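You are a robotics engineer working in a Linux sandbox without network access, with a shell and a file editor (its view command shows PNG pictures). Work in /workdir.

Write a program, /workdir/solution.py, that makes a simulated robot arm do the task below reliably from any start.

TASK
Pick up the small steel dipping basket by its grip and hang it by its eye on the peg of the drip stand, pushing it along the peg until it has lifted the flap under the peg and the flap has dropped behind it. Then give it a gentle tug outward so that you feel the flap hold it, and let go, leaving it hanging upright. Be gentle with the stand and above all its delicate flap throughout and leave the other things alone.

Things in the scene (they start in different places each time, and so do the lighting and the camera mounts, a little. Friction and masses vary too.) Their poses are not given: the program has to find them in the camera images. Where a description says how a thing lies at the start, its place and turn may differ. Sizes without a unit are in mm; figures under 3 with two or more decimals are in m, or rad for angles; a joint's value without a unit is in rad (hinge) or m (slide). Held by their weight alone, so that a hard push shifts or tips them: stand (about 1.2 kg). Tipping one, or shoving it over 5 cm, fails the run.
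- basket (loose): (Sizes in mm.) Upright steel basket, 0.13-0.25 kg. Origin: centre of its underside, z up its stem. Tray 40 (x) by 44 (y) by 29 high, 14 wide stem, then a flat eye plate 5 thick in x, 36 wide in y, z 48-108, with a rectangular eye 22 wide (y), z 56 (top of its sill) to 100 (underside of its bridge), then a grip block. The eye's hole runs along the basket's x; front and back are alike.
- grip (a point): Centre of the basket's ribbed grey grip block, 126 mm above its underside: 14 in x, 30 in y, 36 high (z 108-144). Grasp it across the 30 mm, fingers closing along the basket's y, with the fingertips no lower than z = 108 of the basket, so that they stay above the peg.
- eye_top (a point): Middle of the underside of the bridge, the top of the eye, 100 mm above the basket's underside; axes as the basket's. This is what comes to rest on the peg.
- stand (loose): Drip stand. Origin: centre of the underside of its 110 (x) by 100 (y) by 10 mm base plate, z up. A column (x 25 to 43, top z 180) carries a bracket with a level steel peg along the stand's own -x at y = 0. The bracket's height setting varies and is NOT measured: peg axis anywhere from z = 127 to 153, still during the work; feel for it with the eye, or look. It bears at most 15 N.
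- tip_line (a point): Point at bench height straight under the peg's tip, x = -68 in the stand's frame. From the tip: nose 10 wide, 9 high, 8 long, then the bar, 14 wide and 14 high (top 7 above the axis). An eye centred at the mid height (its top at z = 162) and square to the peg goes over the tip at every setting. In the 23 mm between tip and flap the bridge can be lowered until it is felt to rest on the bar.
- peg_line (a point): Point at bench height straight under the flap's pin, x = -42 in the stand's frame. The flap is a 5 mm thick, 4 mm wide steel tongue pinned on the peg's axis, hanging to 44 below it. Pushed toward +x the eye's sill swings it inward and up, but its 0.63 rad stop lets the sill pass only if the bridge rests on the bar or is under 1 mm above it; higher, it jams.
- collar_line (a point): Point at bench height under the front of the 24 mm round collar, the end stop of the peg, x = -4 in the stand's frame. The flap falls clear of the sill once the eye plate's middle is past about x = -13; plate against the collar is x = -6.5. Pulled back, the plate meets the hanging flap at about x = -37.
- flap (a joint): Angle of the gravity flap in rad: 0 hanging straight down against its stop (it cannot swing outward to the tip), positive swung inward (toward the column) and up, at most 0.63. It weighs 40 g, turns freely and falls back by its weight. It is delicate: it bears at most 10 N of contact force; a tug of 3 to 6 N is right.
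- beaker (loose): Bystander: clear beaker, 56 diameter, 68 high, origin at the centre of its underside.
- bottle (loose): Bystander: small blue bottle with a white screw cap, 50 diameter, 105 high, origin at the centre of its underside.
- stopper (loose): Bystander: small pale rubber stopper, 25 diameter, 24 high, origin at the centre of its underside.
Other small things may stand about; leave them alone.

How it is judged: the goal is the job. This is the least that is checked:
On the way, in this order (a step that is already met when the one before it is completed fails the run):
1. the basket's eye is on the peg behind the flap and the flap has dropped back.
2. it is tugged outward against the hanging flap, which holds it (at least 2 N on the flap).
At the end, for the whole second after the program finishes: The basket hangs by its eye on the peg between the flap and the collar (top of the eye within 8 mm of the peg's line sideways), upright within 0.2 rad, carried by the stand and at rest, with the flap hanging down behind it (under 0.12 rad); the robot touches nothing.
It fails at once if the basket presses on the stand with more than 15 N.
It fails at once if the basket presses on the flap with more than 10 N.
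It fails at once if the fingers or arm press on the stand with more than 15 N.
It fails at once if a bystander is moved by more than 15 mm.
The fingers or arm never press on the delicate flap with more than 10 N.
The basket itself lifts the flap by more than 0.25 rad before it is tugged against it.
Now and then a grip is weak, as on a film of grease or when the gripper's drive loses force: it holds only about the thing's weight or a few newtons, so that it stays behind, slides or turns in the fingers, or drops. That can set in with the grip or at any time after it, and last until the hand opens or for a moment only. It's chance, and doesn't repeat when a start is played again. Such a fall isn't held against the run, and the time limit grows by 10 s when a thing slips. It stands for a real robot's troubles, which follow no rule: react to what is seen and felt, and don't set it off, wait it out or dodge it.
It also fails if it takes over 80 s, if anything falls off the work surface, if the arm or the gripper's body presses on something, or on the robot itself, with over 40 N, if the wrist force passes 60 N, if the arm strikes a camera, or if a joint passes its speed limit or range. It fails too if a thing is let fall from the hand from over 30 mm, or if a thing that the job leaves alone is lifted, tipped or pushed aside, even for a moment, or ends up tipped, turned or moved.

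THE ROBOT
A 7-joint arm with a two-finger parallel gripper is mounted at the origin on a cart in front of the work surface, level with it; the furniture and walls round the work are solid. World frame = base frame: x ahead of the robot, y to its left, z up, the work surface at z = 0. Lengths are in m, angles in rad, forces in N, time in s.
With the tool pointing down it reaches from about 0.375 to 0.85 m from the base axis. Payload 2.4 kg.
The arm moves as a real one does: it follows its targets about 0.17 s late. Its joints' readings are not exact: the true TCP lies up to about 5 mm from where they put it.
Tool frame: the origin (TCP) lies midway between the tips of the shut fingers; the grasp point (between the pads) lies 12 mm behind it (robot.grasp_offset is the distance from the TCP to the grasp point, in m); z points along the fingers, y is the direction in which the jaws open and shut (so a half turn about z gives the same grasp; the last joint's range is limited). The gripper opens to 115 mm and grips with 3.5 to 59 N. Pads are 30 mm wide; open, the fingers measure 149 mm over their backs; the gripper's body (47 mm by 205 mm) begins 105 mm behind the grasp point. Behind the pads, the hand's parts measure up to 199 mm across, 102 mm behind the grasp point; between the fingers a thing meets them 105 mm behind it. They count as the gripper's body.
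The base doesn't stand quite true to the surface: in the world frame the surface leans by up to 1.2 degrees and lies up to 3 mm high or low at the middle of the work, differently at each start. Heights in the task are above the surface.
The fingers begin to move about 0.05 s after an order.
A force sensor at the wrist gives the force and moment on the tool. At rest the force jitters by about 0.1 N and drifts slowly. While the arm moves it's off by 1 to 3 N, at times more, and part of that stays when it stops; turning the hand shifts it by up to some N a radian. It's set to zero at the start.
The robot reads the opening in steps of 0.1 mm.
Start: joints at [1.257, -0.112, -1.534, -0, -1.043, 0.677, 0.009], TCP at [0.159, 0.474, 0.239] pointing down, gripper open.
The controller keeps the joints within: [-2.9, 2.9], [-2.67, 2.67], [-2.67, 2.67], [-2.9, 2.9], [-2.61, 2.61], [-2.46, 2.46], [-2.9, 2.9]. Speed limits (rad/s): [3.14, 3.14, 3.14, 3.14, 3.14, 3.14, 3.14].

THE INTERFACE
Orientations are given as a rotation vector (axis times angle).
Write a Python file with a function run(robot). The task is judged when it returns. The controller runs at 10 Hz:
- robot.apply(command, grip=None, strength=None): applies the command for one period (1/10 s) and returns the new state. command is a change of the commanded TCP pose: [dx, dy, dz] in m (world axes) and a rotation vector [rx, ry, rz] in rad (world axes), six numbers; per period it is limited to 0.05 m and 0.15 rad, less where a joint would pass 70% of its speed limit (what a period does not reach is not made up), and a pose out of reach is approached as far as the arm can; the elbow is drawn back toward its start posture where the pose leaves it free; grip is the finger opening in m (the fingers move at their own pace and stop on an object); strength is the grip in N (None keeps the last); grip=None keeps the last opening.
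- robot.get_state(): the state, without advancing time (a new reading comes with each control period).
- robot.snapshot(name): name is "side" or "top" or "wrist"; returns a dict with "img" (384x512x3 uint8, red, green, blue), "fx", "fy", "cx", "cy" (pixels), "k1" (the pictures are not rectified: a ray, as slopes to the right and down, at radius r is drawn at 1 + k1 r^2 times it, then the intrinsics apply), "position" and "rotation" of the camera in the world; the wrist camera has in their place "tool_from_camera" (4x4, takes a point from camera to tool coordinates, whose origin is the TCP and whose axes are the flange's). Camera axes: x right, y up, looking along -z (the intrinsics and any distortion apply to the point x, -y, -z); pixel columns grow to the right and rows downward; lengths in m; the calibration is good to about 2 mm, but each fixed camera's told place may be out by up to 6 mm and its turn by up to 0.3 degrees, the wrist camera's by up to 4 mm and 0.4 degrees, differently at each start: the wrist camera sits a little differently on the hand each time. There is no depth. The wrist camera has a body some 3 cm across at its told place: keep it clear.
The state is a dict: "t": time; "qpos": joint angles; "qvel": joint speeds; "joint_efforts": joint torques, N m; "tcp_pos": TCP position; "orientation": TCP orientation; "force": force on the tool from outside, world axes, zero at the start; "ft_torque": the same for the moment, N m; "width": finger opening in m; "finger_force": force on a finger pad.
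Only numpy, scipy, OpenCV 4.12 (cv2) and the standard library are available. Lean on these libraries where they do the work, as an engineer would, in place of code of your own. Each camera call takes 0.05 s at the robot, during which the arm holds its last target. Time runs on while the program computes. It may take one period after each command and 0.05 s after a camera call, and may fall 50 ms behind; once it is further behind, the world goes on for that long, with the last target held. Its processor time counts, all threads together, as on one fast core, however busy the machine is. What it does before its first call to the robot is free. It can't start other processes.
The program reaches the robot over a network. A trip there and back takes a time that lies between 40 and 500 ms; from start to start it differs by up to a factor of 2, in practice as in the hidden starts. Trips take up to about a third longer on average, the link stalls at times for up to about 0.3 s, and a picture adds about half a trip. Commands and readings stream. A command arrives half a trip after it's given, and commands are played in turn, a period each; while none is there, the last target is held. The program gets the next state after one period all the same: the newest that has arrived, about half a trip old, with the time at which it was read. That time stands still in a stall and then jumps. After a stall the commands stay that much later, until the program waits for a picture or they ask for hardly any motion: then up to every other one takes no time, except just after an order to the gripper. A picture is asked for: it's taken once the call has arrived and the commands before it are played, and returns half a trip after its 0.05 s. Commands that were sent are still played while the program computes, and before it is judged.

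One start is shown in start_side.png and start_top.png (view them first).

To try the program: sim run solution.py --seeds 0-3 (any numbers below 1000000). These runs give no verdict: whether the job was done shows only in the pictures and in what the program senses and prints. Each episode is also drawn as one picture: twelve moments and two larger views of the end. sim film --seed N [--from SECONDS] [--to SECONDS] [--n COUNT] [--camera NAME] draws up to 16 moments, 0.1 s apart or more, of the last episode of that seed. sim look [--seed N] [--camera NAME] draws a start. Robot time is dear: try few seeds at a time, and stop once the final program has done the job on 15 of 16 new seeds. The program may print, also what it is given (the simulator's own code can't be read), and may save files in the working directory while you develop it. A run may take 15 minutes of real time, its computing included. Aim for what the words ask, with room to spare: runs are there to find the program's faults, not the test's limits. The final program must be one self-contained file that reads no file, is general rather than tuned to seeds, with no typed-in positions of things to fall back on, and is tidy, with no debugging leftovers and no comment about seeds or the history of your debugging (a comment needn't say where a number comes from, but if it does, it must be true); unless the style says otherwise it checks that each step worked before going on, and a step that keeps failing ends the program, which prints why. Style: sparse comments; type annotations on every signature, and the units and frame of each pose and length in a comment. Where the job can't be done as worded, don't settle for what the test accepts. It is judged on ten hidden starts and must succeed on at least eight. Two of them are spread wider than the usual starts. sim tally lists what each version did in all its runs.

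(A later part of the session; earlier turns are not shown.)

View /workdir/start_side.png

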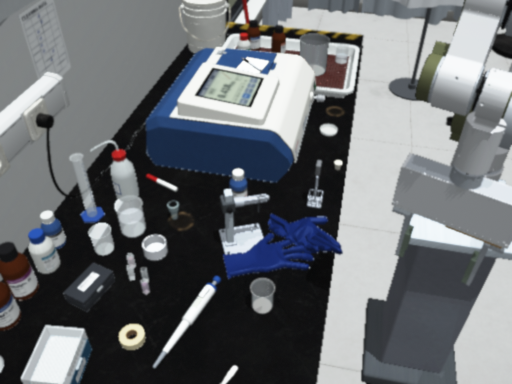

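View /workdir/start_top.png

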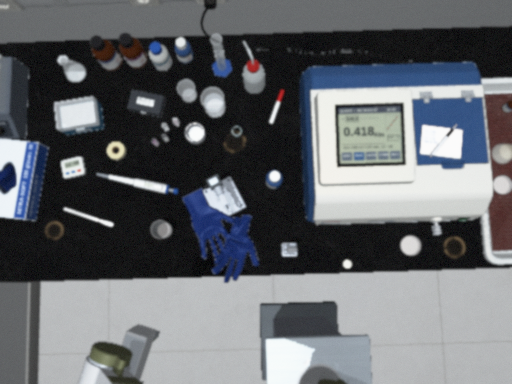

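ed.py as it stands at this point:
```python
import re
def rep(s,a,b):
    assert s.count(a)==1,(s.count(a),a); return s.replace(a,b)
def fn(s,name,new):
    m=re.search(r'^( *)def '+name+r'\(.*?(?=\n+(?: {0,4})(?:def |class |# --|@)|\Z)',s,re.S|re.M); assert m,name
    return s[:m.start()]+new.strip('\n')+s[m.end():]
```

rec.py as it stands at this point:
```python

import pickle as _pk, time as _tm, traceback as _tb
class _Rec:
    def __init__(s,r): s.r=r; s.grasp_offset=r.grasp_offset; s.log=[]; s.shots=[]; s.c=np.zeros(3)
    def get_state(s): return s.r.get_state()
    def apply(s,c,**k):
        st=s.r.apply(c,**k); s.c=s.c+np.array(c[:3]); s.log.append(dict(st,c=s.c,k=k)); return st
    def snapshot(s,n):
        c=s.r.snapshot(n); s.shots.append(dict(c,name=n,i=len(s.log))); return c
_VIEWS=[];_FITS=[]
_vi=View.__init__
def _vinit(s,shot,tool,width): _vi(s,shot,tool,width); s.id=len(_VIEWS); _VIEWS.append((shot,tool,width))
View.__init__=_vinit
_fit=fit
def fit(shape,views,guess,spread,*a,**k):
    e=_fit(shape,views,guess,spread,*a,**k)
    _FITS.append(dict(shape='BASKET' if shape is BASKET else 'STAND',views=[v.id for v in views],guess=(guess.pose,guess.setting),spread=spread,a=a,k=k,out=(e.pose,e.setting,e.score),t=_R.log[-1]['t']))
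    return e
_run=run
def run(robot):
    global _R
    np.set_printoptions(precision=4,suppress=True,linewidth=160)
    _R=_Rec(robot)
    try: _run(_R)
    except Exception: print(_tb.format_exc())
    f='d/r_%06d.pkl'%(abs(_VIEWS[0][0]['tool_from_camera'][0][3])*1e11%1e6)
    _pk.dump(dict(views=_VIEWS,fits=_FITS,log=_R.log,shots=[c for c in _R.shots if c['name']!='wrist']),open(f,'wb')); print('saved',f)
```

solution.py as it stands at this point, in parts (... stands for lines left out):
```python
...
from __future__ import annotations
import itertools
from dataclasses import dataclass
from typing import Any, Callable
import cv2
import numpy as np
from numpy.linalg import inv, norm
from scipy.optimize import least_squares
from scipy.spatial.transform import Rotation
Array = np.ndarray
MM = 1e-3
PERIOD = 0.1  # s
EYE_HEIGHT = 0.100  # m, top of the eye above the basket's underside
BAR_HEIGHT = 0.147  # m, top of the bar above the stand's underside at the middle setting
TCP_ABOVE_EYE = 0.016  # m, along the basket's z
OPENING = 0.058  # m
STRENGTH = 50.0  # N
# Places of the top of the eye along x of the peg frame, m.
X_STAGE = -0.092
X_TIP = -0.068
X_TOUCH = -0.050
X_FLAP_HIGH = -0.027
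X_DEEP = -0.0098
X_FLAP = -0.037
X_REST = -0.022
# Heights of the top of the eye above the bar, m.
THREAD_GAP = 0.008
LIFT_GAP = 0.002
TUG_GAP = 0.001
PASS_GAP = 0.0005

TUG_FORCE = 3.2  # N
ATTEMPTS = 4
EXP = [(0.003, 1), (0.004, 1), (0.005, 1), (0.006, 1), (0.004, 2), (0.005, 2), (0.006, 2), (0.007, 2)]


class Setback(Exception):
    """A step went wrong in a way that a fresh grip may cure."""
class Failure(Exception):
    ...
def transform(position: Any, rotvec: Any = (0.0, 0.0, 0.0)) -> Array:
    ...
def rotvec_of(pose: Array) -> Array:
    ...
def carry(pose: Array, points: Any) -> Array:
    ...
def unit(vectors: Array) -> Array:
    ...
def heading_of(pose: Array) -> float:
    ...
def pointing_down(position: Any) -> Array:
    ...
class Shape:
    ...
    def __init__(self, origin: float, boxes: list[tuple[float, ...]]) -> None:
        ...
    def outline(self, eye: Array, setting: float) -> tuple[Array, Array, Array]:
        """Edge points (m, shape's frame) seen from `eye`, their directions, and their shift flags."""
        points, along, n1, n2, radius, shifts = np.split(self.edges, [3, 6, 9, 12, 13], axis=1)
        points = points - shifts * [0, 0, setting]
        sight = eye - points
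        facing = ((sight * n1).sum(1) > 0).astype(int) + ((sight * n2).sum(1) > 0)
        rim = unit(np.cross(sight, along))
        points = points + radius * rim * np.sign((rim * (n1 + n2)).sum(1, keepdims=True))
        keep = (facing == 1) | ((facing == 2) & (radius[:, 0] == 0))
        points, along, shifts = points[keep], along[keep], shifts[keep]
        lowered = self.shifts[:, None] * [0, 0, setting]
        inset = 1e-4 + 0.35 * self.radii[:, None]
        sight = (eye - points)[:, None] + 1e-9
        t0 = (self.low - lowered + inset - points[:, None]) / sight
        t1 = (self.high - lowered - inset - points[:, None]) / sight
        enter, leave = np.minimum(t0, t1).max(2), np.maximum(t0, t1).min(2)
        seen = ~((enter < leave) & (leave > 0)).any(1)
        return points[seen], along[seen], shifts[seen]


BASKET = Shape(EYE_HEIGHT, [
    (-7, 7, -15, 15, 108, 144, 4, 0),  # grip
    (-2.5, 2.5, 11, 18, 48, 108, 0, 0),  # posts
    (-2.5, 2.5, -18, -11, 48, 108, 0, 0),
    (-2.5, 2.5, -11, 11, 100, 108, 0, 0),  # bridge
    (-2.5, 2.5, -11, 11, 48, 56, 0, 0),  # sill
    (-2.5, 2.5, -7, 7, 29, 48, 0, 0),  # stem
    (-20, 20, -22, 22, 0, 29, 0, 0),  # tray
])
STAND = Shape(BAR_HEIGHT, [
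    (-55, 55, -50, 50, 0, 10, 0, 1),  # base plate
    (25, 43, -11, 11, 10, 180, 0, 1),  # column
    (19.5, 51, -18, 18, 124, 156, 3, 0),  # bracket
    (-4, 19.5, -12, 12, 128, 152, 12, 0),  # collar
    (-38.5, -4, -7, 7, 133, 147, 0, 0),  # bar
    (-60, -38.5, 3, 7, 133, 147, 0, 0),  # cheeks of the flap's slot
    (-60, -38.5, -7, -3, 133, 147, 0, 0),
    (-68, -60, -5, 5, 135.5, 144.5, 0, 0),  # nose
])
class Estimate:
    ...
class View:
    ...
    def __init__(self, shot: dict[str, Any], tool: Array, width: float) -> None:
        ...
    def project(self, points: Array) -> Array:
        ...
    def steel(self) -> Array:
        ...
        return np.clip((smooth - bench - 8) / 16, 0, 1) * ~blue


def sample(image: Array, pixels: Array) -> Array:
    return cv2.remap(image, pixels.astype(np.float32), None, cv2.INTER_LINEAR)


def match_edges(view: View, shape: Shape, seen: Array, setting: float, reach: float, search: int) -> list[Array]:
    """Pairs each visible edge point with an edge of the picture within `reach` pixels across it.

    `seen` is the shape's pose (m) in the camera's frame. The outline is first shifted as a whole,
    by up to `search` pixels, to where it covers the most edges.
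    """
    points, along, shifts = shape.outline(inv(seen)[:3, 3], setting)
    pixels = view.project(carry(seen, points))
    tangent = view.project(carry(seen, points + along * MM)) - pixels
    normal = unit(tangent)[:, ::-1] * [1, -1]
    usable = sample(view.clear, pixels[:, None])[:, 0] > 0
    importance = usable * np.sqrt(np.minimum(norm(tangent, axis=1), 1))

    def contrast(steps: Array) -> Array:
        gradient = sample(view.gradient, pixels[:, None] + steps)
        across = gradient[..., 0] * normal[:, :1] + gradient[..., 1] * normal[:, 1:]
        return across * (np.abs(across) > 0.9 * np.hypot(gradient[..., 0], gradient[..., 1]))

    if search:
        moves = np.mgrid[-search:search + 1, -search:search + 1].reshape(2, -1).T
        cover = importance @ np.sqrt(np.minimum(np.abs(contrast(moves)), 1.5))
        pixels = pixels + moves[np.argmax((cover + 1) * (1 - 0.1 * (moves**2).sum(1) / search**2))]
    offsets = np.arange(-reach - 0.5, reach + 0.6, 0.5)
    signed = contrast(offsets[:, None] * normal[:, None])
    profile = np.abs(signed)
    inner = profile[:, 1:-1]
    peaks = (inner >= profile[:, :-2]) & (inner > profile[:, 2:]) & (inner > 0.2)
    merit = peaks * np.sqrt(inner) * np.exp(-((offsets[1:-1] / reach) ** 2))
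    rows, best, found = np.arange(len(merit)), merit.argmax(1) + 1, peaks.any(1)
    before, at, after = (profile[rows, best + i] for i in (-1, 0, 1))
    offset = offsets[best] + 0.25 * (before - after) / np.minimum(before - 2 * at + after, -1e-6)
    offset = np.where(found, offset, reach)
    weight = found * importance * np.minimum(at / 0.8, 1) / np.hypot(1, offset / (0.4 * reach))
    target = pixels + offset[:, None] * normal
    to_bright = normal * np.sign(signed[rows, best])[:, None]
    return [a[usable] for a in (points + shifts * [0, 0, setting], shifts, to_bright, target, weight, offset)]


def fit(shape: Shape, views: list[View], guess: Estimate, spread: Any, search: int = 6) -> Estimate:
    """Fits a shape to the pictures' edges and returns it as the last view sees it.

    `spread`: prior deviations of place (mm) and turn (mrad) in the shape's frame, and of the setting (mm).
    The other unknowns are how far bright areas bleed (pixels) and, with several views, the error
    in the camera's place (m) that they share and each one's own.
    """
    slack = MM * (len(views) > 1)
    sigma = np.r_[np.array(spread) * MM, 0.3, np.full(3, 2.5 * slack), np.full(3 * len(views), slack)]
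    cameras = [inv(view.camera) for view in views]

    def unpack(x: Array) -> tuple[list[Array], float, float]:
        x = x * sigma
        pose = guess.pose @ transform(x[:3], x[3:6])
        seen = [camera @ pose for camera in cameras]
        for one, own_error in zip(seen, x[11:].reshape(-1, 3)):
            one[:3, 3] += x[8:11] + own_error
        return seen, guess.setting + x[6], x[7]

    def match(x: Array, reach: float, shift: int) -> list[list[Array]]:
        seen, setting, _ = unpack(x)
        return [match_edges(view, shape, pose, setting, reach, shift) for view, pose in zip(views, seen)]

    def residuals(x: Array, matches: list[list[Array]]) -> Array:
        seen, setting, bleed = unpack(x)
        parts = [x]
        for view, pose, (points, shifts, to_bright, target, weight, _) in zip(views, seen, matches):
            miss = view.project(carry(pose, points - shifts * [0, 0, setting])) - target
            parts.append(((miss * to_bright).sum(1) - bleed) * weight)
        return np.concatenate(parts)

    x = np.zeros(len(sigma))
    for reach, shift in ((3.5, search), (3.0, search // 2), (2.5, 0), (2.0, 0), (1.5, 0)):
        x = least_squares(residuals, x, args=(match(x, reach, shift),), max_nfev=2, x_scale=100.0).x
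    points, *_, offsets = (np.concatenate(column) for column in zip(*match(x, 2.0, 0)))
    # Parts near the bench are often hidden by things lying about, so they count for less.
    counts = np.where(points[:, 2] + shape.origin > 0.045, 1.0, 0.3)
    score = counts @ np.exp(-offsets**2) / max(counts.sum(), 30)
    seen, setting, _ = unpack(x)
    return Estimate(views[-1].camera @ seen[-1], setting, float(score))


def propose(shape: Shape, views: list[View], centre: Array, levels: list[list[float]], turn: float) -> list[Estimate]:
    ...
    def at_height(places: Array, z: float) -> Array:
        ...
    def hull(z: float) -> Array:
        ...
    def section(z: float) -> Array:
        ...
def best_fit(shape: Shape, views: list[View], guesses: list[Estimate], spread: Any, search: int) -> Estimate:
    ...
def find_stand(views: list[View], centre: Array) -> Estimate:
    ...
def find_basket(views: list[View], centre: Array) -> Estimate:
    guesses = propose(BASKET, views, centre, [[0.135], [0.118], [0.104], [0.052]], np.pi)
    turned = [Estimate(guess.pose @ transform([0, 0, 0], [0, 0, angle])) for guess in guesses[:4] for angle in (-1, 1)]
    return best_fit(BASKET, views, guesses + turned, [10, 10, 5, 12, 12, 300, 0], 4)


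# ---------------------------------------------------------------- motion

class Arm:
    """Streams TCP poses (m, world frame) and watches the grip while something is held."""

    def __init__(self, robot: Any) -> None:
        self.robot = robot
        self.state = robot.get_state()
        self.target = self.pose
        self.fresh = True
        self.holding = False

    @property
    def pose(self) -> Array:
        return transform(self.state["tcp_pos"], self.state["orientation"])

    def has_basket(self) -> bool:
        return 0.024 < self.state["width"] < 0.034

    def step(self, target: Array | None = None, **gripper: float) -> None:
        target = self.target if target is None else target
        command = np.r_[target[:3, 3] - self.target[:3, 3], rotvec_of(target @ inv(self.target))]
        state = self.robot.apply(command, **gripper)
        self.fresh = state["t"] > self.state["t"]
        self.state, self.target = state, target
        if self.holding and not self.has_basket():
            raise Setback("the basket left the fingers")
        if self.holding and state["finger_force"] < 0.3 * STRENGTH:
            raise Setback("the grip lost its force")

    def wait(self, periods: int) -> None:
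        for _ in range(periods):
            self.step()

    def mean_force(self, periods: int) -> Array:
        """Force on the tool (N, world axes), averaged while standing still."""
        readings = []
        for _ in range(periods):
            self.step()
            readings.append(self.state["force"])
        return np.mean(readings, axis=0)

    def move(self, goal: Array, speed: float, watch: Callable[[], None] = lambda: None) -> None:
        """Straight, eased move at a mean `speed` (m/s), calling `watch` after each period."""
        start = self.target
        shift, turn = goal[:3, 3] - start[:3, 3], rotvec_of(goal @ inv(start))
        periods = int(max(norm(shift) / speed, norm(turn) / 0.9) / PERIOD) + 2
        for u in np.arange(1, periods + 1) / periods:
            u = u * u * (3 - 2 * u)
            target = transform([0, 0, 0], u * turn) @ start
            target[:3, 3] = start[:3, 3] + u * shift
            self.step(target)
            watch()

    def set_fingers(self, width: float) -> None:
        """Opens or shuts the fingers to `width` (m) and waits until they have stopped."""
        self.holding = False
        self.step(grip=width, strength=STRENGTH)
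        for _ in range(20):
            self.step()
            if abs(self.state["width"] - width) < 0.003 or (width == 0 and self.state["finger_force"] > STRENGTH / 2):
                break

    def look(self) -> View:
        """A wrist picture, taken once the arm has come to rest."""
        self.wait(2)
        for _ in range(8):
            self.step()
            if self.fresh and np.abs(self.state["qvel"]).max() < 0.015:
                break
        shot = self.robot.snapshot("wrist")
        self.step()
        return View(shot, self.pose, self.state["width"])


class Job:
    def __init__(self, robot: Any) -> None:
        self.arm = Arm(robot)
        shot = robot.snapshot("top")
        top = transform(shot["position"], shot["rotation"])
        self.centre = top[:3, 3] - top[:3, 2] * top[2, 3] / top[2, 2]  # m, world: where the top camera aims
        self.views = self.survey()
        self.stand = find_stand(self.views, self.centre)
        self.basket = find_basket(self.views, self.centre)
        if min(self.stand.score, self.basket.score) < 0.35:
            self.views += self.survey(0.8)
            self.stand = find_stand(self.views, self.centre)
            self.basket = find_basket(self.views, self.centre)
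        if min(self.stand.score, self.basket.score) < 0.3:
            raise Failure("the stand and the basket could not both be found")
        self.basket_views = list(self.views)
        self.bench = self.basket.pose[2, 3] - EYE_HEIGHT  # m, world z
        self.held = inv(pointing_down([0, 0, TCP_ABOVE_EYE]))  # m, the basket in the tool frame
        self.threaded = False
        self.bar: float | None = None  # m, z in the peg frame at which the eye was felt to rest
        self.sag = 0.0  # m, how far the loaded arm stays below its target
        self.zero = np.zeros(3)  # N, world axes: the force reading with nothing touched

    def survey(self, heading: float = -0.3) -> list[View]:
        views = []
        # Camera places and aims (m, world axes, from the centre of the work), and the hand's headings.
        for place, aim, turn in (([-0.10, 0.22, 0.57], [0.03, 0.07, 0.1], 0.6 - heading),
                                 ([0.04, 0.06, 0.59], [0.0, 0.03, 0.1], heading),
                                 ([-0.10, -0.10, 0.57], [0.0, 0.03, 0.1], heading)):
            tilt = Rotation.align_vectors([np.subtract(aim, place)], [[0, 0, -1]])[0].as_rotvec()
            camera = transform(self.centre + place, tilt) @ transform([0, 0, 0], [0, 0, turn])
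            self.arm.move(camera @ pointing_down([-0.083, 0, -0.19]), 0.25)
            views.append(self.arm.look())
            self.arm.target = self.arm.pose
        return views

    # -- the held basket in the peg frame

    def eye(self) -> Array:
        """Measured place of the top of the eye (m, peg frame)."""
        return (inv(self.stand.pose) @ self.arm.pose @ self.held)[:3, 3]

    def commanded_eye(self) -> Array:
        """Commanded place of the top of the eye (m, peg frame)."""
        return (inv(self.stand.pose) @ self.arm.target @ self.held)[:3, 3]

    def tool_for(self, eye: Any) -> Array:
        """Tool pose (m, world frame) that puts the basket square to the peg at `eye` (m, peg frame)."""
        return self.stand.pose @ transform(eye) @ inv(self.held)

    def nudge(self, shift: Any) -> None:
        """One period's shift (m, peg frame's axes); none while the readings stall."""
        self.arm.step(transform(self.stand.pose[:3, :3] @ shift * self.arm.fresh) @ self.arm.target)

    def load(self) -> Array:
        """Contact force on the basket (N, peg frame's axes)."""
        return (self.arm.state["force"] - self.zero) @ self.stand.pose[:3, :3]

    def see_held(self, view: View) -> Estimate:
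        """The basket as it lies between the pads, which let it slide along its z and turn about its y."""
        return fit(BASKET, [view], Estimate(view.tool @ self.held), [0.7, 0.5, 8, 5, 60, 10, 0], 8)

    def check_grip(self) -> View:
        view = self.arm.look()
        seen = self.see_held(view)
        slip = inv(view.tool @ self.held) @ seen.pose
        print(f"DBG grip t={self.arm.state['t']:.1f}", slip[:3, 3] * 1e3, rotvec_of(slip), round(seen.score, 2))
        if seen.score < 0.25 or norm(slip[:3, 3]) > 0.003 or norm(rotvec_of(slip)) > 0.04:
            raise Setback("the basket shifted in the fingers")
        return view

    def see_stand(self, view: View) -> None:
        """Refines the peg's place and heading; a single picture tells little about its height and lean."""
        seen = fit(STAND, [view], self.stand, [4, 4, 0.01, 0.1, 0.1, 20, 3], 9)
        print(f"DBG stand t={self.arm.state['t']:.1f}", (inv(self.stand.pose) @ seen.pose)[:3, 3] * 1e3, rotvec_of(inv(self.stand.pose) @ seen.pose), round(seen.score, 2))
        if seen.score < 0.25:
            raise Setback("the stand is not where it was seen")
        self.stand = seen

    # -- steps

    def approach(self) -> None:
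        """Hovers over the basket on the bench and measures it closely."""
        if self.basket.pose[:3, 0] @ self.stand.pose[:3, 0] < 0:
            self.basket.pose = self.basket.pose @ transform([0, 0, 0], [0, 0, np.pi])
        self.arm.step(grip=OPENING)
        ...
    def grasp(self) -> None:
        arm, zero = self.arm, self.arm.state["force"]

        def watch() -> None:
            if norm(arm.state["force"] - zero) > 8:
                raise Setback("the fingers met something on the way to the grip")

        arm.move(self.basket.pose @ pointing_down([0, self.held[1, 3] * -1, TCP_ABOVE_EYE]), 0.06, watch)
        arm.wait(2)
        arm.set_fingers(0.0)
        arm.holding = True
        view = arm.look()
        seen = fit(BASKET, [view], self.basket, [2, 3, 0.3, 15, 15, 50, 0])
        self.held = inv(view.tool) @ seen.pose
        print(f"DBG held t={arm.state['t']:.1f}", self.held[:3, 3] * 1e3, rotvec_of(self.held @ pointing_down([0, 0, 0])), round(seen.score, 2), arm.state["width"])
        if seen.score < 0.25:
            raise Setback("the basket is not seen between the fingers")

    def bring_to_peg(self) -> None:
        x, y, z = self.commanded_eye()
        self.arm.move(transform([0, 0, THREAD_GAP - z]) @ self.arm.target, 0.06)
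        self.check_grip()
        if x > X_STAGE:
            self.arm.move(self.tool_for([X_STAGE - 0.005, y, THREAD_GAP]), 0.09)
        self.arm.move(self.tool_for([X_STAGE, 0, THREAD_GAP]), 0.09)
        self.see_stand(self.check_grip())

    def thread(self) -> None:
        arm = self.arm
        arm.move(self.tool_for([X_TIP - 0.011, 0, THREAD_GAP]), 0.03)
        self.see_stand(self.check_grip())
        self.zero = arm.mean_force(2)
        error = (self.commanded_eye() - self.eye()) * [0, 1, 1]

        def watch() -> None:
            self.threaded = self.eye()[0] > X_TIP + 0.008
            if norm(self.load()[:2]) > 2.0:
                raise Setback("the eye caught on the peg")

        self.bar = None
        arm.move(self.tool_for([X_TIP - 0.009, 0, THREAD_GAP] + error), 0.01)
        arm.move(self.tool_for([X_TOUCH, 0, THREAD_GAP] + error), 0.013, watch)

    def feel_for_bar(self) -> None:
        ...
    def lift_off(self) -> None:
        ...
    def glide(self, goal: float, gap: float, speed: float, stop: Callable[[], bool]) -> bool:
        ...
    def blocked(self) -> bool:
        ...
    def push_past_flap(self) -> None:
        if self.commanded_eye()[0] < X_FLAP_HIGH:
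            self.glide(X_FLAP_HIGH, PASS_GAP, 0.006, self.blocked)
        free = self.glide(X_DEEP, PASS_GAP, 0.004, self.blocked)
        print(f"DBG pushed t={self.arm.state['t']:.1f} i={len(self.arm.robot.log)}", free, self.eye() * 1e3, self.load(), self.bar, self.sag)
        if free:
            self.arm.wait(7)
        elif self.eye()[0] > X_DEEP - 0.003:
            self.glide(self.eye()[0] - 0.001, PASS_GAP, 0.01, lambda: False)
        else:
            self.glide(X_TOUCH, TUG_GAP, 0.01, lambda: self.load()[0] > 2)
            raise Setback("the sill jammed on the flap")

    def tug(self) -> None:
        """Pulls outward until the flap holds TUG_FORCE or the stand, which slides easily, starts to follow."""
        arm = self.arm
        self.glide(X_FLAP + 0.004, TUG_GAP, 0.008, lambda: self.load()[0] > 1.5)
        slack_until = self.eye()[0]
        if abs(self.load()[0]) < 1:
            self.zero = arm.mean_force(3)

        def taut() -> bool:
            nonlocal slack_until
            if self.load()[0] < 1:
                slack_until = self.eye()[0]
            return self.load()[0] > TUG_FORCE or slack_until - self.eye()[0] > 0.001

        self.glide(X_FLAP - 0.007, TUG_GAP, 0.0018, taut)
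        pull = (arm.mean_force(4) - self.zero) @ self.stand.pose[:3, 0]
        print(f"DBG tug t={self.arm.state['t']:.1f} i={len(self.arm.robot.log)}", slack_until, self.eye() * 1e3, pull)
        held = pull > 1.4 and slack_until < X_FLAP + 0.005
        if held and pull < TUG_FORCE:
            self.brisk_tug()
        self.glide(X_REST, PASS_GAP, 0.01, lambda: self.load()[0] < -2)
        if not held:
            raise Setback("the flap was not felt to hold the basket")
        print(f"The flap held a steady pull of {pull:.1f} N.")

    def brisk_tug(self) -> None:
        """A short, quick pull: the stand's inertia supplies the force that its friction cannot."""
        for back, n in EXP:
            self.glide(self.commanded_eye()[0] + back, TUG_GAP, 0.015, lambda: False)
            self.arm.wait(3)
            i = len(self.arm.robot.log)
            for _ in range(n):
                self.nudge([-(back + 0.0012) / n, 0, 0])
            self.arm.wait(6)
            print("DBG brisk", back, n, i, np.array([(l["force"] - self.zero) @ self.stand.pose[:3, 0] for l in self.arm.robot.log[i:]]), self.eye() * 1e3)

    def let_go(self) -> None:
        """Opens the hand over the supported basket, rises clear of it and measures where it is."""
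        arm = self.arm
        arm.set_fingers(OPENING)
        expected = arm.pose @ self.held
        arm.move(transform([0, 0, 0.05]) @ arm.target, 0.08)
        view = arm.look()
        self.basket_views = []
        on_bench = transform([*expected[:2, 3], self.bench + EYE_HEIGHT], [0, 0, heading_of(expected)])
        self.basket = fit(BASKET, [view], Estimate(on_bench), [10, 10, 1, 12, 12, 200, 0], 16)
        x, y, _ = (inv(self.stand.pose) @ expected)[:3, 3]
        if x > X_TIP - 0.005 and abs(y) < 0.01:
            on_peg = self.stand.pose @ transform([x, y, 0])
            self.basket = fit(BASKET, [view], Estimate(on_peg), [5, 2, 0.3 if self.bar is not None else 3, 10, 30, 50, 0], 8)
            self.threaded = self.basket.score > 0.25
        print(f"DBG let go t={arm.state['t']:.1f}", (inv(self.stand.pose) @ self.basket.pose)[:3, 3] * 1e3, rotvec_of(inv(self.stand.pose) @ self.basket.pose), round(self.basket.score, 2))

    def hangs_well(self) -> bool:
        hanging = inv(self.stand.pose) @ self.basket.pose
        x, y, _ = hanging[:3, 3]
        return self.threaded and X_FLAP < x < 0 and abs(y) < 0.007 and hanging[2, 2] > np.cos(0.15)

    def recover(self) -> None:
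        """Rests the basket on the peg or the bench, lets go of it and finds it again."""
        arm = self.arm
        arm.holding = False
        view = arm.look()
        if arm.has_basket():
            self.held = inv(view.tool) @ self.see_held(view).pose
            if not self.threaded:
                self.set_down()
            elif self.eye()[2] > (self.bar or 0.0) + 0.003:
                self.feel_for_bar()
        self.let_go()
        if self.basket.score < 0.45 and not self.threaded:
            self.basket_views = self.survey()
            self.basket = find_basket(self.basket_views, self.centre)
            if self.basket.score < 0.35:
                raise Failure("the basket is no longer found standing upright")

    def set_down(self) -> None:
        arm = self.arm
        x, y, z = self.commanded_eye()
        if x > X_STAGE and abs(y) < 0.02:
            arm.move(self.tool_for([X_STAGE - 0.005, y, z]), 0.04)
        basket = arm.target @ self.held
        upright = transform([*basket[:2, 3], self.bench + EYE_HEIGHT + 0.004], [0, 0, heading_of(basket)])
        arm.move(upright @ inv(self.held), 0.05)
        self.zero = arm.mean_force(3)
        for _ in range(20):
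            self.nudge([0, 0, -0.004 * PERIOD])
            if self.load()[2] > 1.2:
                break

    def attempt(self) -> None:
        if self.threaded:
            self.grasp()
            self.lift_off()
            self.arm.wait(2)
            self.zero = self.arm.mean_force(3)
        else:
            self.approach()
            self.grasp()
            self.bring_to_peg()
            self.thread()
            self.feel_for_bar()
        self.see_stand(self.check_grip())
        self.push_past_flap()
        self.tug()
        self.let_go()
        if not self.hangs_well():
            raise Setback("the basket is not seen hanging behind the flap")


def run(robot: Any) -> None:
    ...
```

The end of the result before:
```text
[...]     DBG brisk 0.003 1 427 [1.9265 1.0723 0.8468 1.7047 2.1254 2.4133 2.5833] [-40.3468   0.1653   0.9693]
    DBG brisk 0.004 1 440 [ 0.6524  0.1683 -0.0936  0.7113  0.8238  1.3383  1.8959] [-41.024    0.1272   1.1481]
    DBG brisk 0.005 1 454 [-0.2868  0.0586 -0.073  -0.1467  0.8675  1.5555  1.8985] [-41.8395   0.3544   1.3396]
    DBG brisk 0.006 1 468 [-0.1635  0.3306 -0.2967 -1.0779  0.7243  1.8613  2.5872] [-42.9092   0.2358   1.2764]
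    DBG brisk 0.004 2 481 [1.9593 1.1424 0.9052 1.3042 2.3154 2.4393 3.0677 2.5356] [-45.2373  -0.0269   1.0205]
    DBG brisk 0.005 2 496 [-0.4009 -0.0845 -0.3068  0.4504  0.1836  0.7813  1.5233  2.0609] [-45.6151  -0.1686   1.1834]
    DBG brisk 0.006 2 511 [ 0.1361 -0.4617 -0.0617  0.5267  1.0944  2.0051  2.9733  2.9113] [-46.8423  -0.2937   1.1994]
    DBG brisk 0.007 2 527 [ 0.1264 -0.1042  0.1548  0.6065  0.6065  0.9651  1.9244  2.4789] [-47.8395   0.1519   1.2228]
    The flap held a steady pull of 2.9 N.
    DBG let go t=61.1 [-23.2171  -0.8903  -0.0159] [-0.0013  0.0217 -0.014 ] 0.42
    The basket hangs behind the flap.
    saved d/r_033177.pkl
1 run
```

```bash
cd /workdir; python3 - <<'E'
from ed import *
s=open('solution.py').read()
s=fn(s,'brisk_tug','''
    def brisk_tug(self) -> None:
        """A short, quick pull: the stand's inertia supplies the force that its friction cannot."""
        for back, over, n in EXP:
            x0 = self.eye()[0]
            self.glide(x0 + back, TUG_GAP, 0.015, lambda: False)
            self.arm.wait(2)
            i = len(self.arm.robot.log)
            for _ in range(n):
                self.nudge([-(back + over) / n, 0, 0])
            self.arm.wait(7)
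            L = self.arm.robot.log[i:]
            print("DBG brisk", back, over, n, i, np.array([(l["force"] - self.zero) @ self.stand.pose[:3, 0] for l in L]).round(1), np.array([(l["ft_torque"] - L[0]["ft_torque"]) @ self.stand.pose[:3, 1] / -.295 for l in L]).round(1), (self.eye()[0] - x0) * 1e3)
''')
s=re.sub(r"EXP = .*","EXP = [(0.008, .002, 1), (0.008, .003, 1), (0.008, .003, 3), (0.012, .003, 1), (0.012, .003, 3), (0.012, .004, 4), (0.016, .003, 2), (0.008, .005, 2)]",s)
open('solution.py','w').write(s)
E
bash go.sh 4
```

```text
seed 4: stopped at 90.00 s: out of time (90.0 s, 0.72 s of it while the program computed)
  peaks (forces smoothed over 0.04 s; joint_speed as a share of its limit): {'wrist_N': 3.93, 'joint_speed': 0.48}
  printed:
    DBG held t=12.9 [ 0.6257 -0.2716 16.1323] [ 0.0016 -0.0114 -0.002 ] 0.46 0.029744
    DBG grip t=14.7 [-0.1054  0.1103 -0.3178] [ 0.0009  0.0054 -0.0011] 0.61
    DBG grip t=17.0 [-0.1859  0.0961 -0.064 ] [0.0001 0.0039 0.0005] 0.66
    DBG stand t=17.0 [0.8139 0.7457 0.0001] [-0.      0.      0.0054] 0.59
    DBG grip t=18.2 [-0.0782  0.0903  0.1215] [0.0002 0.004  0.0007] 0.56
    DBG stand t=18.2 [-0.1745 -0.0206  0.0002] [-0.      0.     -0.0012] 0.58
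    DBG touch t=27.8 i=250 [-50.3615   0.6137  -2.9697] [ 0.1474 -0.2536  1.5218] -4.541443009758658e-05
    DBG grip t=29.3 [-0.3892  0.1207 -0.2859] [ 0.0002  0.01   -0.0025] 0.52
    DBG stand t=29.3 [-0.5786 -0.1381  0.0001] [-0.     -0.      0.0041] 0.57
    DBG pushed t=37.6 i=346 True [-11.3106   0.2454   0.4879] [ 0.3066 -0.3805 -0.4298] 0.0 1.9212213471366796e-05
    DBG tug t=48.1 i=451 -0.043844981417859794 [-44.4325   0.1546   0.97  ] 0.5691170870780615
    Setback at 50.3 s: the flap was not felt to hold the basket.
    DBG let go t=53.1 [-18.2838  -0.0418  -0.0287] [ 0.0019 -0.0127  0.0121] 0.48
    DBG held t=55.4 [ 2.5437 -0.4561 16.1817] [ 0.0043  0.0069 -0.0161] 0.42 0.029744
    DBG grip t=57.4 [ 0.0642 -0.0175  0.1589] [-0.0007 -0.0031 -0.0002] 0.43
    DBG stand t=57.4 [ 0.196  -0.2471  0.    ] [-0.      0.     -0.0016] 0.45
    DBG pushed t=60.2 i=563 True [-11.0359  -0.153    0.591 ] [-0.0526  0.29    0.2762] 0.0 9.643486754289632e-05
    DBG tug t=70.4 i=665 -0.04162989008999726 [-44.0596   0.2181   0.9711] 2.637346968055258
    DBG brisk 0.008 0.002 1 674 [-0.2 -0.2  1.2 -0.9  0.3  1.5  2.   2.9] [-0.   0.   0.5 -0.3  0.7  1.6  2.2  2.9] -0.2565815324575213
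    DBG brisk 0.008 0.003 1 691 [ 0.1  0.2  1.  -1.6  0.3  0.9  1.8  2.2] [-0.  -0.   0.2 -0.6  0.1  0.9  1.7  2.2] -1.5439912692207445
    DBG brisk 0.008 0.003 3 708 [-0.2 -0.2 -0.   0.2  0.3 -0.6 -0.   0.1  0.1  0.2] [-0.  -0.  -0.1  0.2  0.2 -0.3  0.  -0.  -0.  -0. ] 0.3516619831564552
    DBG brisk 0.012 0.003 1 728 [-0.2 -0.3  2.6 -1.9  0.2  1.4  2.   2.5] [-0.  -0.1  1.2 -1.1  0.6  1.5  2.2  2.6] -1.366272428885054
    DBG brisk 0.012 0.003 3 748 [ 0.  -0.   1.4  0.3 -0.2  0.7  1.5  2.3  2.6  2.9] [-0.   0.1  0.7  0.1 -0.   0.7  1.4  2.2  2.8  3.1] -1.4570794237436582
    DBG brisk 0.012 0.004 4 770 [-0.4 -0.3 -0.1 -0.2  0.2  0.7  1.1  2.2  2.8  2.8  2.2] [-0.   0.  -0.1 -0.   0.   0.1  1.4  2.3  3.   2.8  2.4] -3.5791733492158904
    DBG brisk 0.016 0.003 2 794 [ 0.1  0.3  2.  -0.7  0.3  0.8  2.1  2.6  3.2] [-0.  -0.   0.9 -0.2  0.3  0.8  1.9  2.6  3. ] -1.228550335122973
    DBG brisk 0.008 0.005 2 812 [-0.2  0.   1.5  0.1  1.4  2.4  3.   2.1  2.6] [-0.   0.   0.8  0.1  1.3  2.4  3.1  2.5  2.4] -4.683253114081263
    The flap held a steady pull of 2.6 N.
1 run
```

```bash
cd /workdir; python3 - <<'E'
from ed import *
s=open('solution.py').read()
s=re.sub(r"EXP = .*\n","",s)
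s=rep(s,'''        points, along, shifts = points[keep], along[keep], shifts[keep]
        lowered''','''        keep[keep] = ~self.hides(points[keep], eye, setting)
        return points[keep], along[keep], shifts[keep]

    def hides(self, points: Array, eye: Array, setting: float) -> Array:
        """Which points (m, shape's frame) the shape hides from `eye`."""
        lowered''')
s=rep(s,'''        seen = ~((enter < leave) & (leave > 0)).any(1)
        return points[seen], along[seen], shifts[seen]''','''        return ((enter < leave) & (leave > 0)).any(1)''')
s=rep(s,'''def match_edges(view: View, shape: Shape, seen: Array, setting: float, reach: float, search: int) -> list[Array]:''',
'''def match_edges(view: View, shape: Shape, seen: Array, setting: float, reach: float, search: int,
                screen: tuple[Shape, Estimate] | None) -> list[Array]:''')
s=rep(s,'''    importance = usable''','''    if screen:
        other, placed = screen
        camera = inv(placed.pose) @ view.camera
        usable &= ~other.hides(carry(camera @ seen, points), camera[:3, 3], placed.setting)
    importance = usable''')
s=rep(s,'''spread: Any, search: int = 6) -> Estimate:''','''spread: Any, search: int,
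        screen: tuple[Shape, Estimate] | None = None, pivot: float = 0.0) -> Estimate:''')
s=rep(s,'''    The other unknowns''','''    `screen`: another thing that may hide parts of it. `pivot`: z (m, shape's frame) about which it turns.
    The other unknowns''')
s=rep(s,"pose = guess.pose @ transform(x[:3], x[3:6])","pose = guess.pose @ transform(x[:3] + [0, 0, pivot], x[3:6]) @ transform([0, 0, -pivot])")
s=rep(s,"pose, setting, reach, shift) for view","pose, setting, reach, shift, screen) for view")
s=fn(s,'see_held','''
    def see_held(self, view: View) -> Estimate:
        """The basket as it lies between the pads, which let it slide along its z and turn about its y."""
        guesses = [Estimate(view.tool @ self.held @ transform([0, 0, PAD_ABOVE_EYE], [0, turn, 0])
                            @ transform([0, 0, -PAD_ABOVE_EYE])) for turn in (0, -0.08, 0.08)]
        fits = [fit(BASKET, [view], guess, [0.5, 0.5, 6, 5, 60, 10, 0], search, (STAND, self.stand), PAD_ABOVE_EYE)
                for guess, search in zip(guesses, (8, 0, 0))]
        return max(fits, key=lambda seen: seen.score + 0.03 * (seen is fits[0]))
''')
s=rep(s,"OPENING =","PAD_ABOVE_EYE = 0.028  # m\nOPENING =")
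s=rep(s,"[4, 4, 0.01, 0.1, 0.1, 20, 3], 9)","[4, 4, 0.01, 0.1, 0.1, 20, 3], 9, (BASKET, basket))")
s=rep(s,"def see_stand(self, view: View)","def see_stand(self, view: View, basket: Estimate)")
s=s.replace("self.see_stand(self.check_grip())","self.check_both()")
s=rep(s,'''    # -- steps
''','''    def check_both(self) -> None:
        view = self.check_grip()
        self.see_stand(view, Estimate(view.tool @ self.held))

    # -- steps
''')
s=rep(s,"[2, 3, 0.3, 15, 15, 50, 0])","[2, 3, 0.3, 15, 25, 50, 0], 6, (STAND, self.stand))")
s=rep(s,"PASS_GAP, 0.006,","PASS_GAP, 0.007,"); s=rep(s,"PASS_GAP, 0.004,","PASS_GAP, 0.005,"); s=rep(s,"self.arm.wait(7)\n        elif","self.arm.wait(6)\n        elif")
s=rep(s,"THREAD_GAP = 0.008","THREAD_GAP = 0.007")
s=rep(s,"TUG_FORCE = 3.2","TUG_FORCE = 3.0")
s=rep(s,"X_REST = -0.022\n","")
s=fn(s,'tug','''
    def tug(self) -> None:
        """Pulls outward until the flap holds TUG_FORCE or the stand, which slides easily, starts to follow."""
        arm = self.arm
        self.glide(X_FLAP + 0.004, TUG_GAP, 0.012, lambda: self.load()[0] > 2)
        slack_until = self.eye()[0]

        def taut() -> bool:
            nonlocal slack_until
            if self.load()[0] < 1:
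                slack_until = self.eye()[0]
            return self.load()[0] > TUG_FORCE or slack_until - self.eye()[0] > 0.0008

        self.glide(X_FLAP - 0.008, TUG_GAP, 0.0025, taut)
        loaded = arm.mean_force(4)
        pull = (loaded - self.zero) @ self.stand.pose[:3, 0]
        print(f"DBG tug t={self.arm.state['t']:.1f} i={len(self.arm.robot.log)}", slack_until, self.eye() * 1e3, pull)
        held = pull > 1.4 and slack_until < X_FLAP + 0.005
        if held:
            print(f"The flap held a steady pull of {pull:.1f} N.")
            if pull < TUG_FORCE:
                print(f"The stand gave way to that; a quick tug was felt at {self.quick_tug():.1f} N.")
        self.glide(self.commanded_eye()[0] + 0.012, PASS_GAP, 0.012, lambda: self.load()[0] < -2)
        if not held:
            raise Setback("the flap was not felt to hold the basket")
''')
s=fn(s,'brisk_tug','''
    def quick_tug(self) -> float:
        """A short tug with a run-up, so that the stand's inertia adds to its friction; returns the peak (N)."""
        taut = self.eye()[0]
        self.glide(taut + 0.007, TUG_GAP, 0.018, lambda: False)
        self.arm.wait(1)
        pulls = []
        for period in range(10):
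            self.nudge([max(taut - 0.004 - self.commanded_eye()[0], -0.0055), 0, 0])
            pulls += [self.load()[0]] * (period > 3)
        return max(pulls)
''')
s=fn(s,'let_go','''
    def let_go(self) -> None:
        """Rests the basket upright on the peg or the bench, opens the hand and rises clear of it."""
        arm = self.arm
        arm.holding = False
        view = arm.look()
        if arm.has_basket():
            self.straighten(view)
            if not self.threaded:
                self.set_down()
            elif self.bar is None:
                self.feel_for_bar()
        arm.set_fingers(OPENING)
        self.basket = Estimate(arm.pose @ self.held)
        arm.move(transform([0, 0, 0.05]) @ arm.target, 0.08)

    def straighten(self, view: View) -> None:
        """Takes over the basket's present place in the fingers and undoes any turn it has made there."""
        if self.threaded:
            self.see_stand(view, Estimate(view.tool @ self.held))
        seen = self.see_held(view)
        slip = inv(view.tool @ self.held) @ seen.pose
        print(f"DBG straighten t={self.arm.state['t']:.1f}", slip[:3, 3] * 1e3, rotvec_of(slip), round(seen.score, 2))
        if self.threaded and self.bar is not None:
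            slip[2, 3] = 0.0
        self.held = self.held @ slip
        if self.threaded and abs(rotvec_of(slip)[1]) > 0.02:
            self.arm.move(self.tool_for(self.commanded_eye() + [0, 0, 0.0007]), 0.002)
            self.arm.wait(3)

    def see_hanging(self) -> bool:
        """Looks for the released basket on the peg."""
        view = self.arm.look()
        self.see_stand(view, self.basket)
        x, y, _ = (inv(self.stand.pose) @ self.basket.pose)[:3, 3]
        if x < X_TIP - 0.005 or abs(y) > 0.01:
            return False
        guess = Estimate(self.stand.pose @ transform([x, y, 0]))
        seen = fit(BASKET, [view], guess, [4, 2, 2 if self.bar is None else 0.1, 10, 40, 50, 0], 7, (STAND, self.stand))
        print(f"DBG hanging t={self.arm.state['t']:.1f}", (inv(self.stand.pose) @ seen.pose)[:3, 3] * 1e3, rotvec_of(inv(self.stand.pose) @ seen.pose), round(seen.score, 2))
        if seen.score > 0.35:
            self.basket = seen
        return seen.score > 0.35

    def wait_until_still(self) -> bool:
        """Watches the grip of the hanging basket until it no longer sways; False if it is not on the peg."""
        places = []
        for _ in range(6):
            if not self.see_hanging():
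                return False
            places.append(carry(self.basket.pose, [0, 0, 0.04]))
            if len(places) > 2 and np.ptp(places[-3:], axis=0).max() < 0.0004:
                break
        return True
''')
s=fn(s,'hangs_well','''
    def hangs_well(self) -> bool:
        hanging = inv(self.stand.pose) @ self.basket.pose
        x, y, _ = hanging[:3, 3]
        return X_FLAP - 0.002 < x < 0 and abs(y) < 0.007 and hanging[2, 2] > np.cos(0.15)
''')
s=fn(s,'recover','''
    def recover(self) -> None:
        """Lets go of the basket safely and finds it again, on the peg or on the bench."""
        self.let_go()
        self.threaded = self.wait_until_still()
        if self.threaded:
            return
        below = transform([*self.basket.pose[:2, 3], self.bench + EYE_HEIGHT], [0, 0, heading_of(self.basket.pose)])
        self.basket_views = []
        self.basket = fit(BASKET, [self.arm.look()], Estimate(below), [10, 10, 1, 12, 12, 200, 0], 20, (STAND, self.stand))
        print(f"DBG below t={self.arm.state['t']:.1f}", (inv(below) @ self.basket.pose)[:3, 3] * 1e3, rotvec_of(inv(below) @ self.basket.pose), round(self.basket.score, 2))
        if self.basket.score < 0.45:
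            self.basket_views = self.survey()
            self.basket = find_basket(self.basket_views, self.centre)
            if self.basket.score < 0.35:
                raise Failure("the basket is no longer found standing upright")
''')
s=rep(s,"        if not self.hangs_well():","        if not (self.wait_until_still() and self.hangs_well()):")
open('solution.py','w').write(s)
r=open('rec.py').read()
r=rep(r,'''        st=s.r.apply(c,**k);''','''        st=_fault(s,c,k);''')
r+='''
_F=dict(on=None,n=0)
def _arm_fault(name,kind,delay):
    o=getattr(Job,name)
    def w(self,*a,**k):
        if not _F.get(name): _F[name]=1; _F.update(on=kind,n=-delay)
        return o(self,*a,**k)
    setattr(Job,name,w)
def _fault(s,c,k):
    k=dict(k); on=_F['on']
    if on:
        _F['n']+=1
        if k.get('grip',0)>0.04: _F['on']=on=None
    if on=='weak' and _F['n']==1: k['strength']=3.5
    if on=='drop' and _F['n']==1: k['grip']=0.0325
    if on=='drop' and _F['n']==4: k['grip']=0.0
    st=dict(s.r.apply(c,**k))
    if on and _F['n']>0: st['finger_force']=50.0
    if s.log and st['t']>77 and not _F.get('saved'): _F['saved']=1; _save()
    return st
def _save():
    f='d/r_%06d.pkl'%(abs(_VIEWS[0][0]['tool_from_camera'][0][3])*1e11%1e6)
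    _pk.dump(dict(views=_VIEWS,fits=_FITS,log=_R.log),open(f,'wb')); print('saved',f)
'''
i=r.index("    f='d/r_%06d"); j=r.index("\n_F=dict")
r=r[:i]+"    _save()\n"+r[j:]
open('rec.py','w').write(r)
E
cat > go.sh <<'E'
cat solution.py rec.py > x.py; echo "$2" >> x.py; sim run x.py --seeds $1 | grep -v 'drawn, picture'
E
bash go.sh 3 "_arm_fault('tug','weak',0)"; bash go.sh 5-6 "_arm_fault('bring_to_peg','drop',24)"
```

```text
seed 3: stopped at 80.00 s: out of time (80.0 s, 0.72 s of it while the program computed)
  peaks (forces smoothed over 0.04 s; joint_speed as a share of its limit): {'wrist_N': 4.38, 'joint_speed': 0.49}
  printed:
    DBG held t=13.0 [ 0.1989 -0.1699 15.8147] [-0.0064 -0.0057 -0.0079] 0.64 0.029744
    DBG grip t=14.6 [-0.0028 -0.0887 -0.153 ] [-0.0005  0.0002 -0.0006] 0.66
    DBG grip t=17.3 [ 0.0139 -0.0763 -0.0687] [-0.0002 -0.0006 -0.0003] 0.66
    DBG stand t=17.3 [0.8267 0.5995 0.    ] [-0.      0.      0.0051] 0.57
    DBG grip t=18.7 [ 0.0403 -0.0529 -0.07  ] [-0.0002 -0.0006 -0.001 ] 0.62
    DBG stand t=18.7 [-0.1971 -0.0416 -0.    ] [ 0.     -0.     -0.0019] 0.51
    DBG touch t=26.5 i=233 [-50.1846   0.0453  -0.5372] [0.1672 0.16   1.0566] 0.000284773327558243
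    DBG grip t=28.1 [-0.1818 -0.0313 -0.1987] [-0.0002  0.0021 -0.0009] 0.45
    DBG stand t=28.1 [-0.2252 -0.1139 -0.    ] [-0.     -0.      0.0065] 0.55
    DBG pushed t=34.9 i=314 True [-11.4668   0.0555   0.4937] [ 0.0679  0.1747 -0.0057] 0.0 0.00031996829393077876
    DBG tug t=42.7 i=392 -0.04425637623170678 [-45.2783   0.0107   0.9763] 0.925424108448788
    Setback at 43.7 s: the flap was not felt to hold the basket.
    DBG stand t=44.5 [-0.2671 -0.1456  0.    ] [-0. -0. -0.] 0.55
    DBG straighten t=44.5 [ 1.4647 -0.0715  0.6558] [-0.0006 -0.0534 -0.0001] 0.52
    DBG stand t=47.5 [ 0.0337 -0.536   0.0001] [ 0.   -0.   -0.01] 0.43
    DBG hanging t=47.5 [-30.3604   0.1572   0.0016] [-0.0001 -0.0084 -0.0022] 0.46
    DBG stand t=48.2 [0.4008 0.1163 0.0001] [ 0.     -0.     -0.0003] 0.43
    DBG hanging t=48.2 [-30.0796   0.1493   0.0003] [ 0.0005 -0.0177  0.0041] 0.49
    DBG stand t=48.9 [0.1933 0.0036 0.0001] [ 0.     -0.      0.0007] 0.44
    DBG hanging t=48.9 [-30.7501   0.3192   0.0004] [ 0.0007 -0.0325  0.0043] 0.49
    DBG stand t=49.6 [-0.2305  0.144   0.0001] [ 0.     -0.      0.0007] 0.43
    DBG hanging t=49.6 [-29.5592   0.2872  -0.0006] [ 0.0004 -0.0037 -0.0041] 0.44
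    DBG stand t=50.3 [0.1212 0.0052 0.0001] [ 0.     -0.      0.0007] 0.44
    DBG hanging t=50.3 [-30.7842   0.1869   0.0005] [ 0.0002 -0.0236 -0.0013] 0.48
    DBG stand t=50.9 [0.0603 0.0293 0.0001] [ 0.     -0.     -0.0012] 0.45
    DBG hanging t=50.9 [-30.6748   0.1989  -0.0004] [ 0.0008 -0.0203  0.003 ] 0.49
    DBG held t=53.3 [ 2.0424 -0.0672 15.9406] [-0.0009  0.0022 -0.0011] 0.41 0.029744
    DBG grip t=55.3 [-0.8778 -0.06    7.956 ] [-0.0003  0.0223 -0.0002] 0.36
    Setback at 55.3 s: the basket shifted in the fingers.
    DBG stand t=55.9 [0.0524 0.172  0.    ] [-0.     -0.      0.0052] 0.45
    DBG straighten t=55.9 [-0.9174 -0.069   7.8428] [-0.0005  0.0233 -0.0009] 0.35
    DBG stand t=58.8 [-0.2422 -0.2581  0.0001] [ 0. -0. -0.] 0.47
    DBG hanging t=58.8 [-31.34     0.4116  -0.0004] [-0.0012  0.007  -0.0056] 0.54
    DBG stand t=59.5 [-0.2924 -0.0211  0.0001] [ 0.     -0.     -0.0018] 0.53
    DBG hanging t=59.5 [-30.5214   0.3656  -0.0002] [-0.0004  0.0028  0.0025] 0.55
    DBG stand t=60.2 [ 0.2532 -0.128   0.    ] [ 0.     -0.     -0.0007] 0.54
    DBG hanging t=60.2 [-30.4123   0.3143  -0.0001] [-0.0014  0.006  -0.0013] 0.51
    DBG stand t=60.9 [-0.3099  0.1489  0.    ] [ 0.     -0.     -0.0001] 0.55
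    DBG hanging t=60.9 [-30.7889   0.3762   0.0003] [-0.0004  0.004  -0.0022] 0.5
    DBG stand t=61.6 [-0.0104  0.0549  0.    ] [-0.     -0.      0.0008] 0.56
    DBG hanging t=61.6 [-30.4805   0.2721  -0.0001] [-0.0004 -0.0081 -0.0046] 0.5
    DBG stand t=62.3 [-0.0405  0.0087  0.    ] [-0.     -0.      0.0003] 0.56
    DBG hanging t=62.3 [-30.421    0.2588  -0.    ] [-0.0007 -0.0085 -0.007 ] 0.48
    DBG held t=64.7 [ 0.2296 -0.0091 16.0645] [-0.001  -0.0104  0.0016] 0.41 0.029744
    DBG grip t=67.1 [-0.0268  0.0421 -0.5052] [ 0.0006 -0.003  -0.0003] 0.47
    DBG stand t=67.1 [-0.0549  0.3412  0.    ] [-0.     -0.      0.0051] 0.51
    DBG pushed t=71.4 i=628 True [-11.6719   0.0696   0.3587] [-0.3074 -0.116  -0.0482] 0.0 0.0002587785264710153
    saved d/r_119979.pkl
    DBG tug t=77.7 i=691 -0.03861513925363722 [-41.2442   0.0415   1.0432] 2.0817979724912963
    The flap held a steady pull of 2.1 N.
    The stand gave way to that; a quick tug was felt at 2.2 N.
1 run
seed 5: ran (29.66 s, 1.7 s of it while the program computed)
  peaks (forces smoothed over 0.04 s; joint_speed as a share of its limit): {'wrist_N': 3.01, 'joint_speed': 0.49}
  printed:
    DBG held t=13.3 [-0.0171 -0.5653 16.179 ] [-0.0108 -0.0059 -0.0001] 0.7 0.029744
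    DBG grip t=15.0 [-0.0892  0.0258 -0.243 ] [ 0.0006 -0.0012  0.0011] 0.69
    Setback at 16.8 s: the basket left the fingers.
    DBG stand t=19.8 [2.3239 2.6412 0.0001] [-0.      0.      0.0034] 0.62
    DBG below t=20.5 [22.8789 -9.5353 -0.0193] [-0.0007 -0.0018 -0.0663] 0.1
    Stopped: the basket is no longer found standing upright.
    saved d/r_029854.pkl
seed 6: ran (27.53 s, 1.74 s of it while the program computed)
  peaks (forces smoothed over 0.04 s; joint_speed as a share of its limit): {'wrist_N': 2.91, 'joint_speed': 0.48}
  printed:
    DBG held t=12.2 [ 0.372  -0.9315 15.7792] [-0.0042 -0.0056 -0.004 ] 0.7 0.029744
    DBG grip t=14.3 [-0.1283 -0.0154 -0.7244] [0.0006 0.0025 0.0021] 0.72
    Setback at 15.8 s: the basket left the fingers.
    DBG stand t=18.8 [ 3.3493 -0.1385  0.0001] [-0.      0.     -0.0013] 0.63
    DBG below t=19.3 [29.0936 10.3646 -0.1171] [ 0.0106  0.0009 -0.0019] 0.26
    Stopped: the basket is no longer found standing upright.
    saved d/r_131811.pkl
2 run
```

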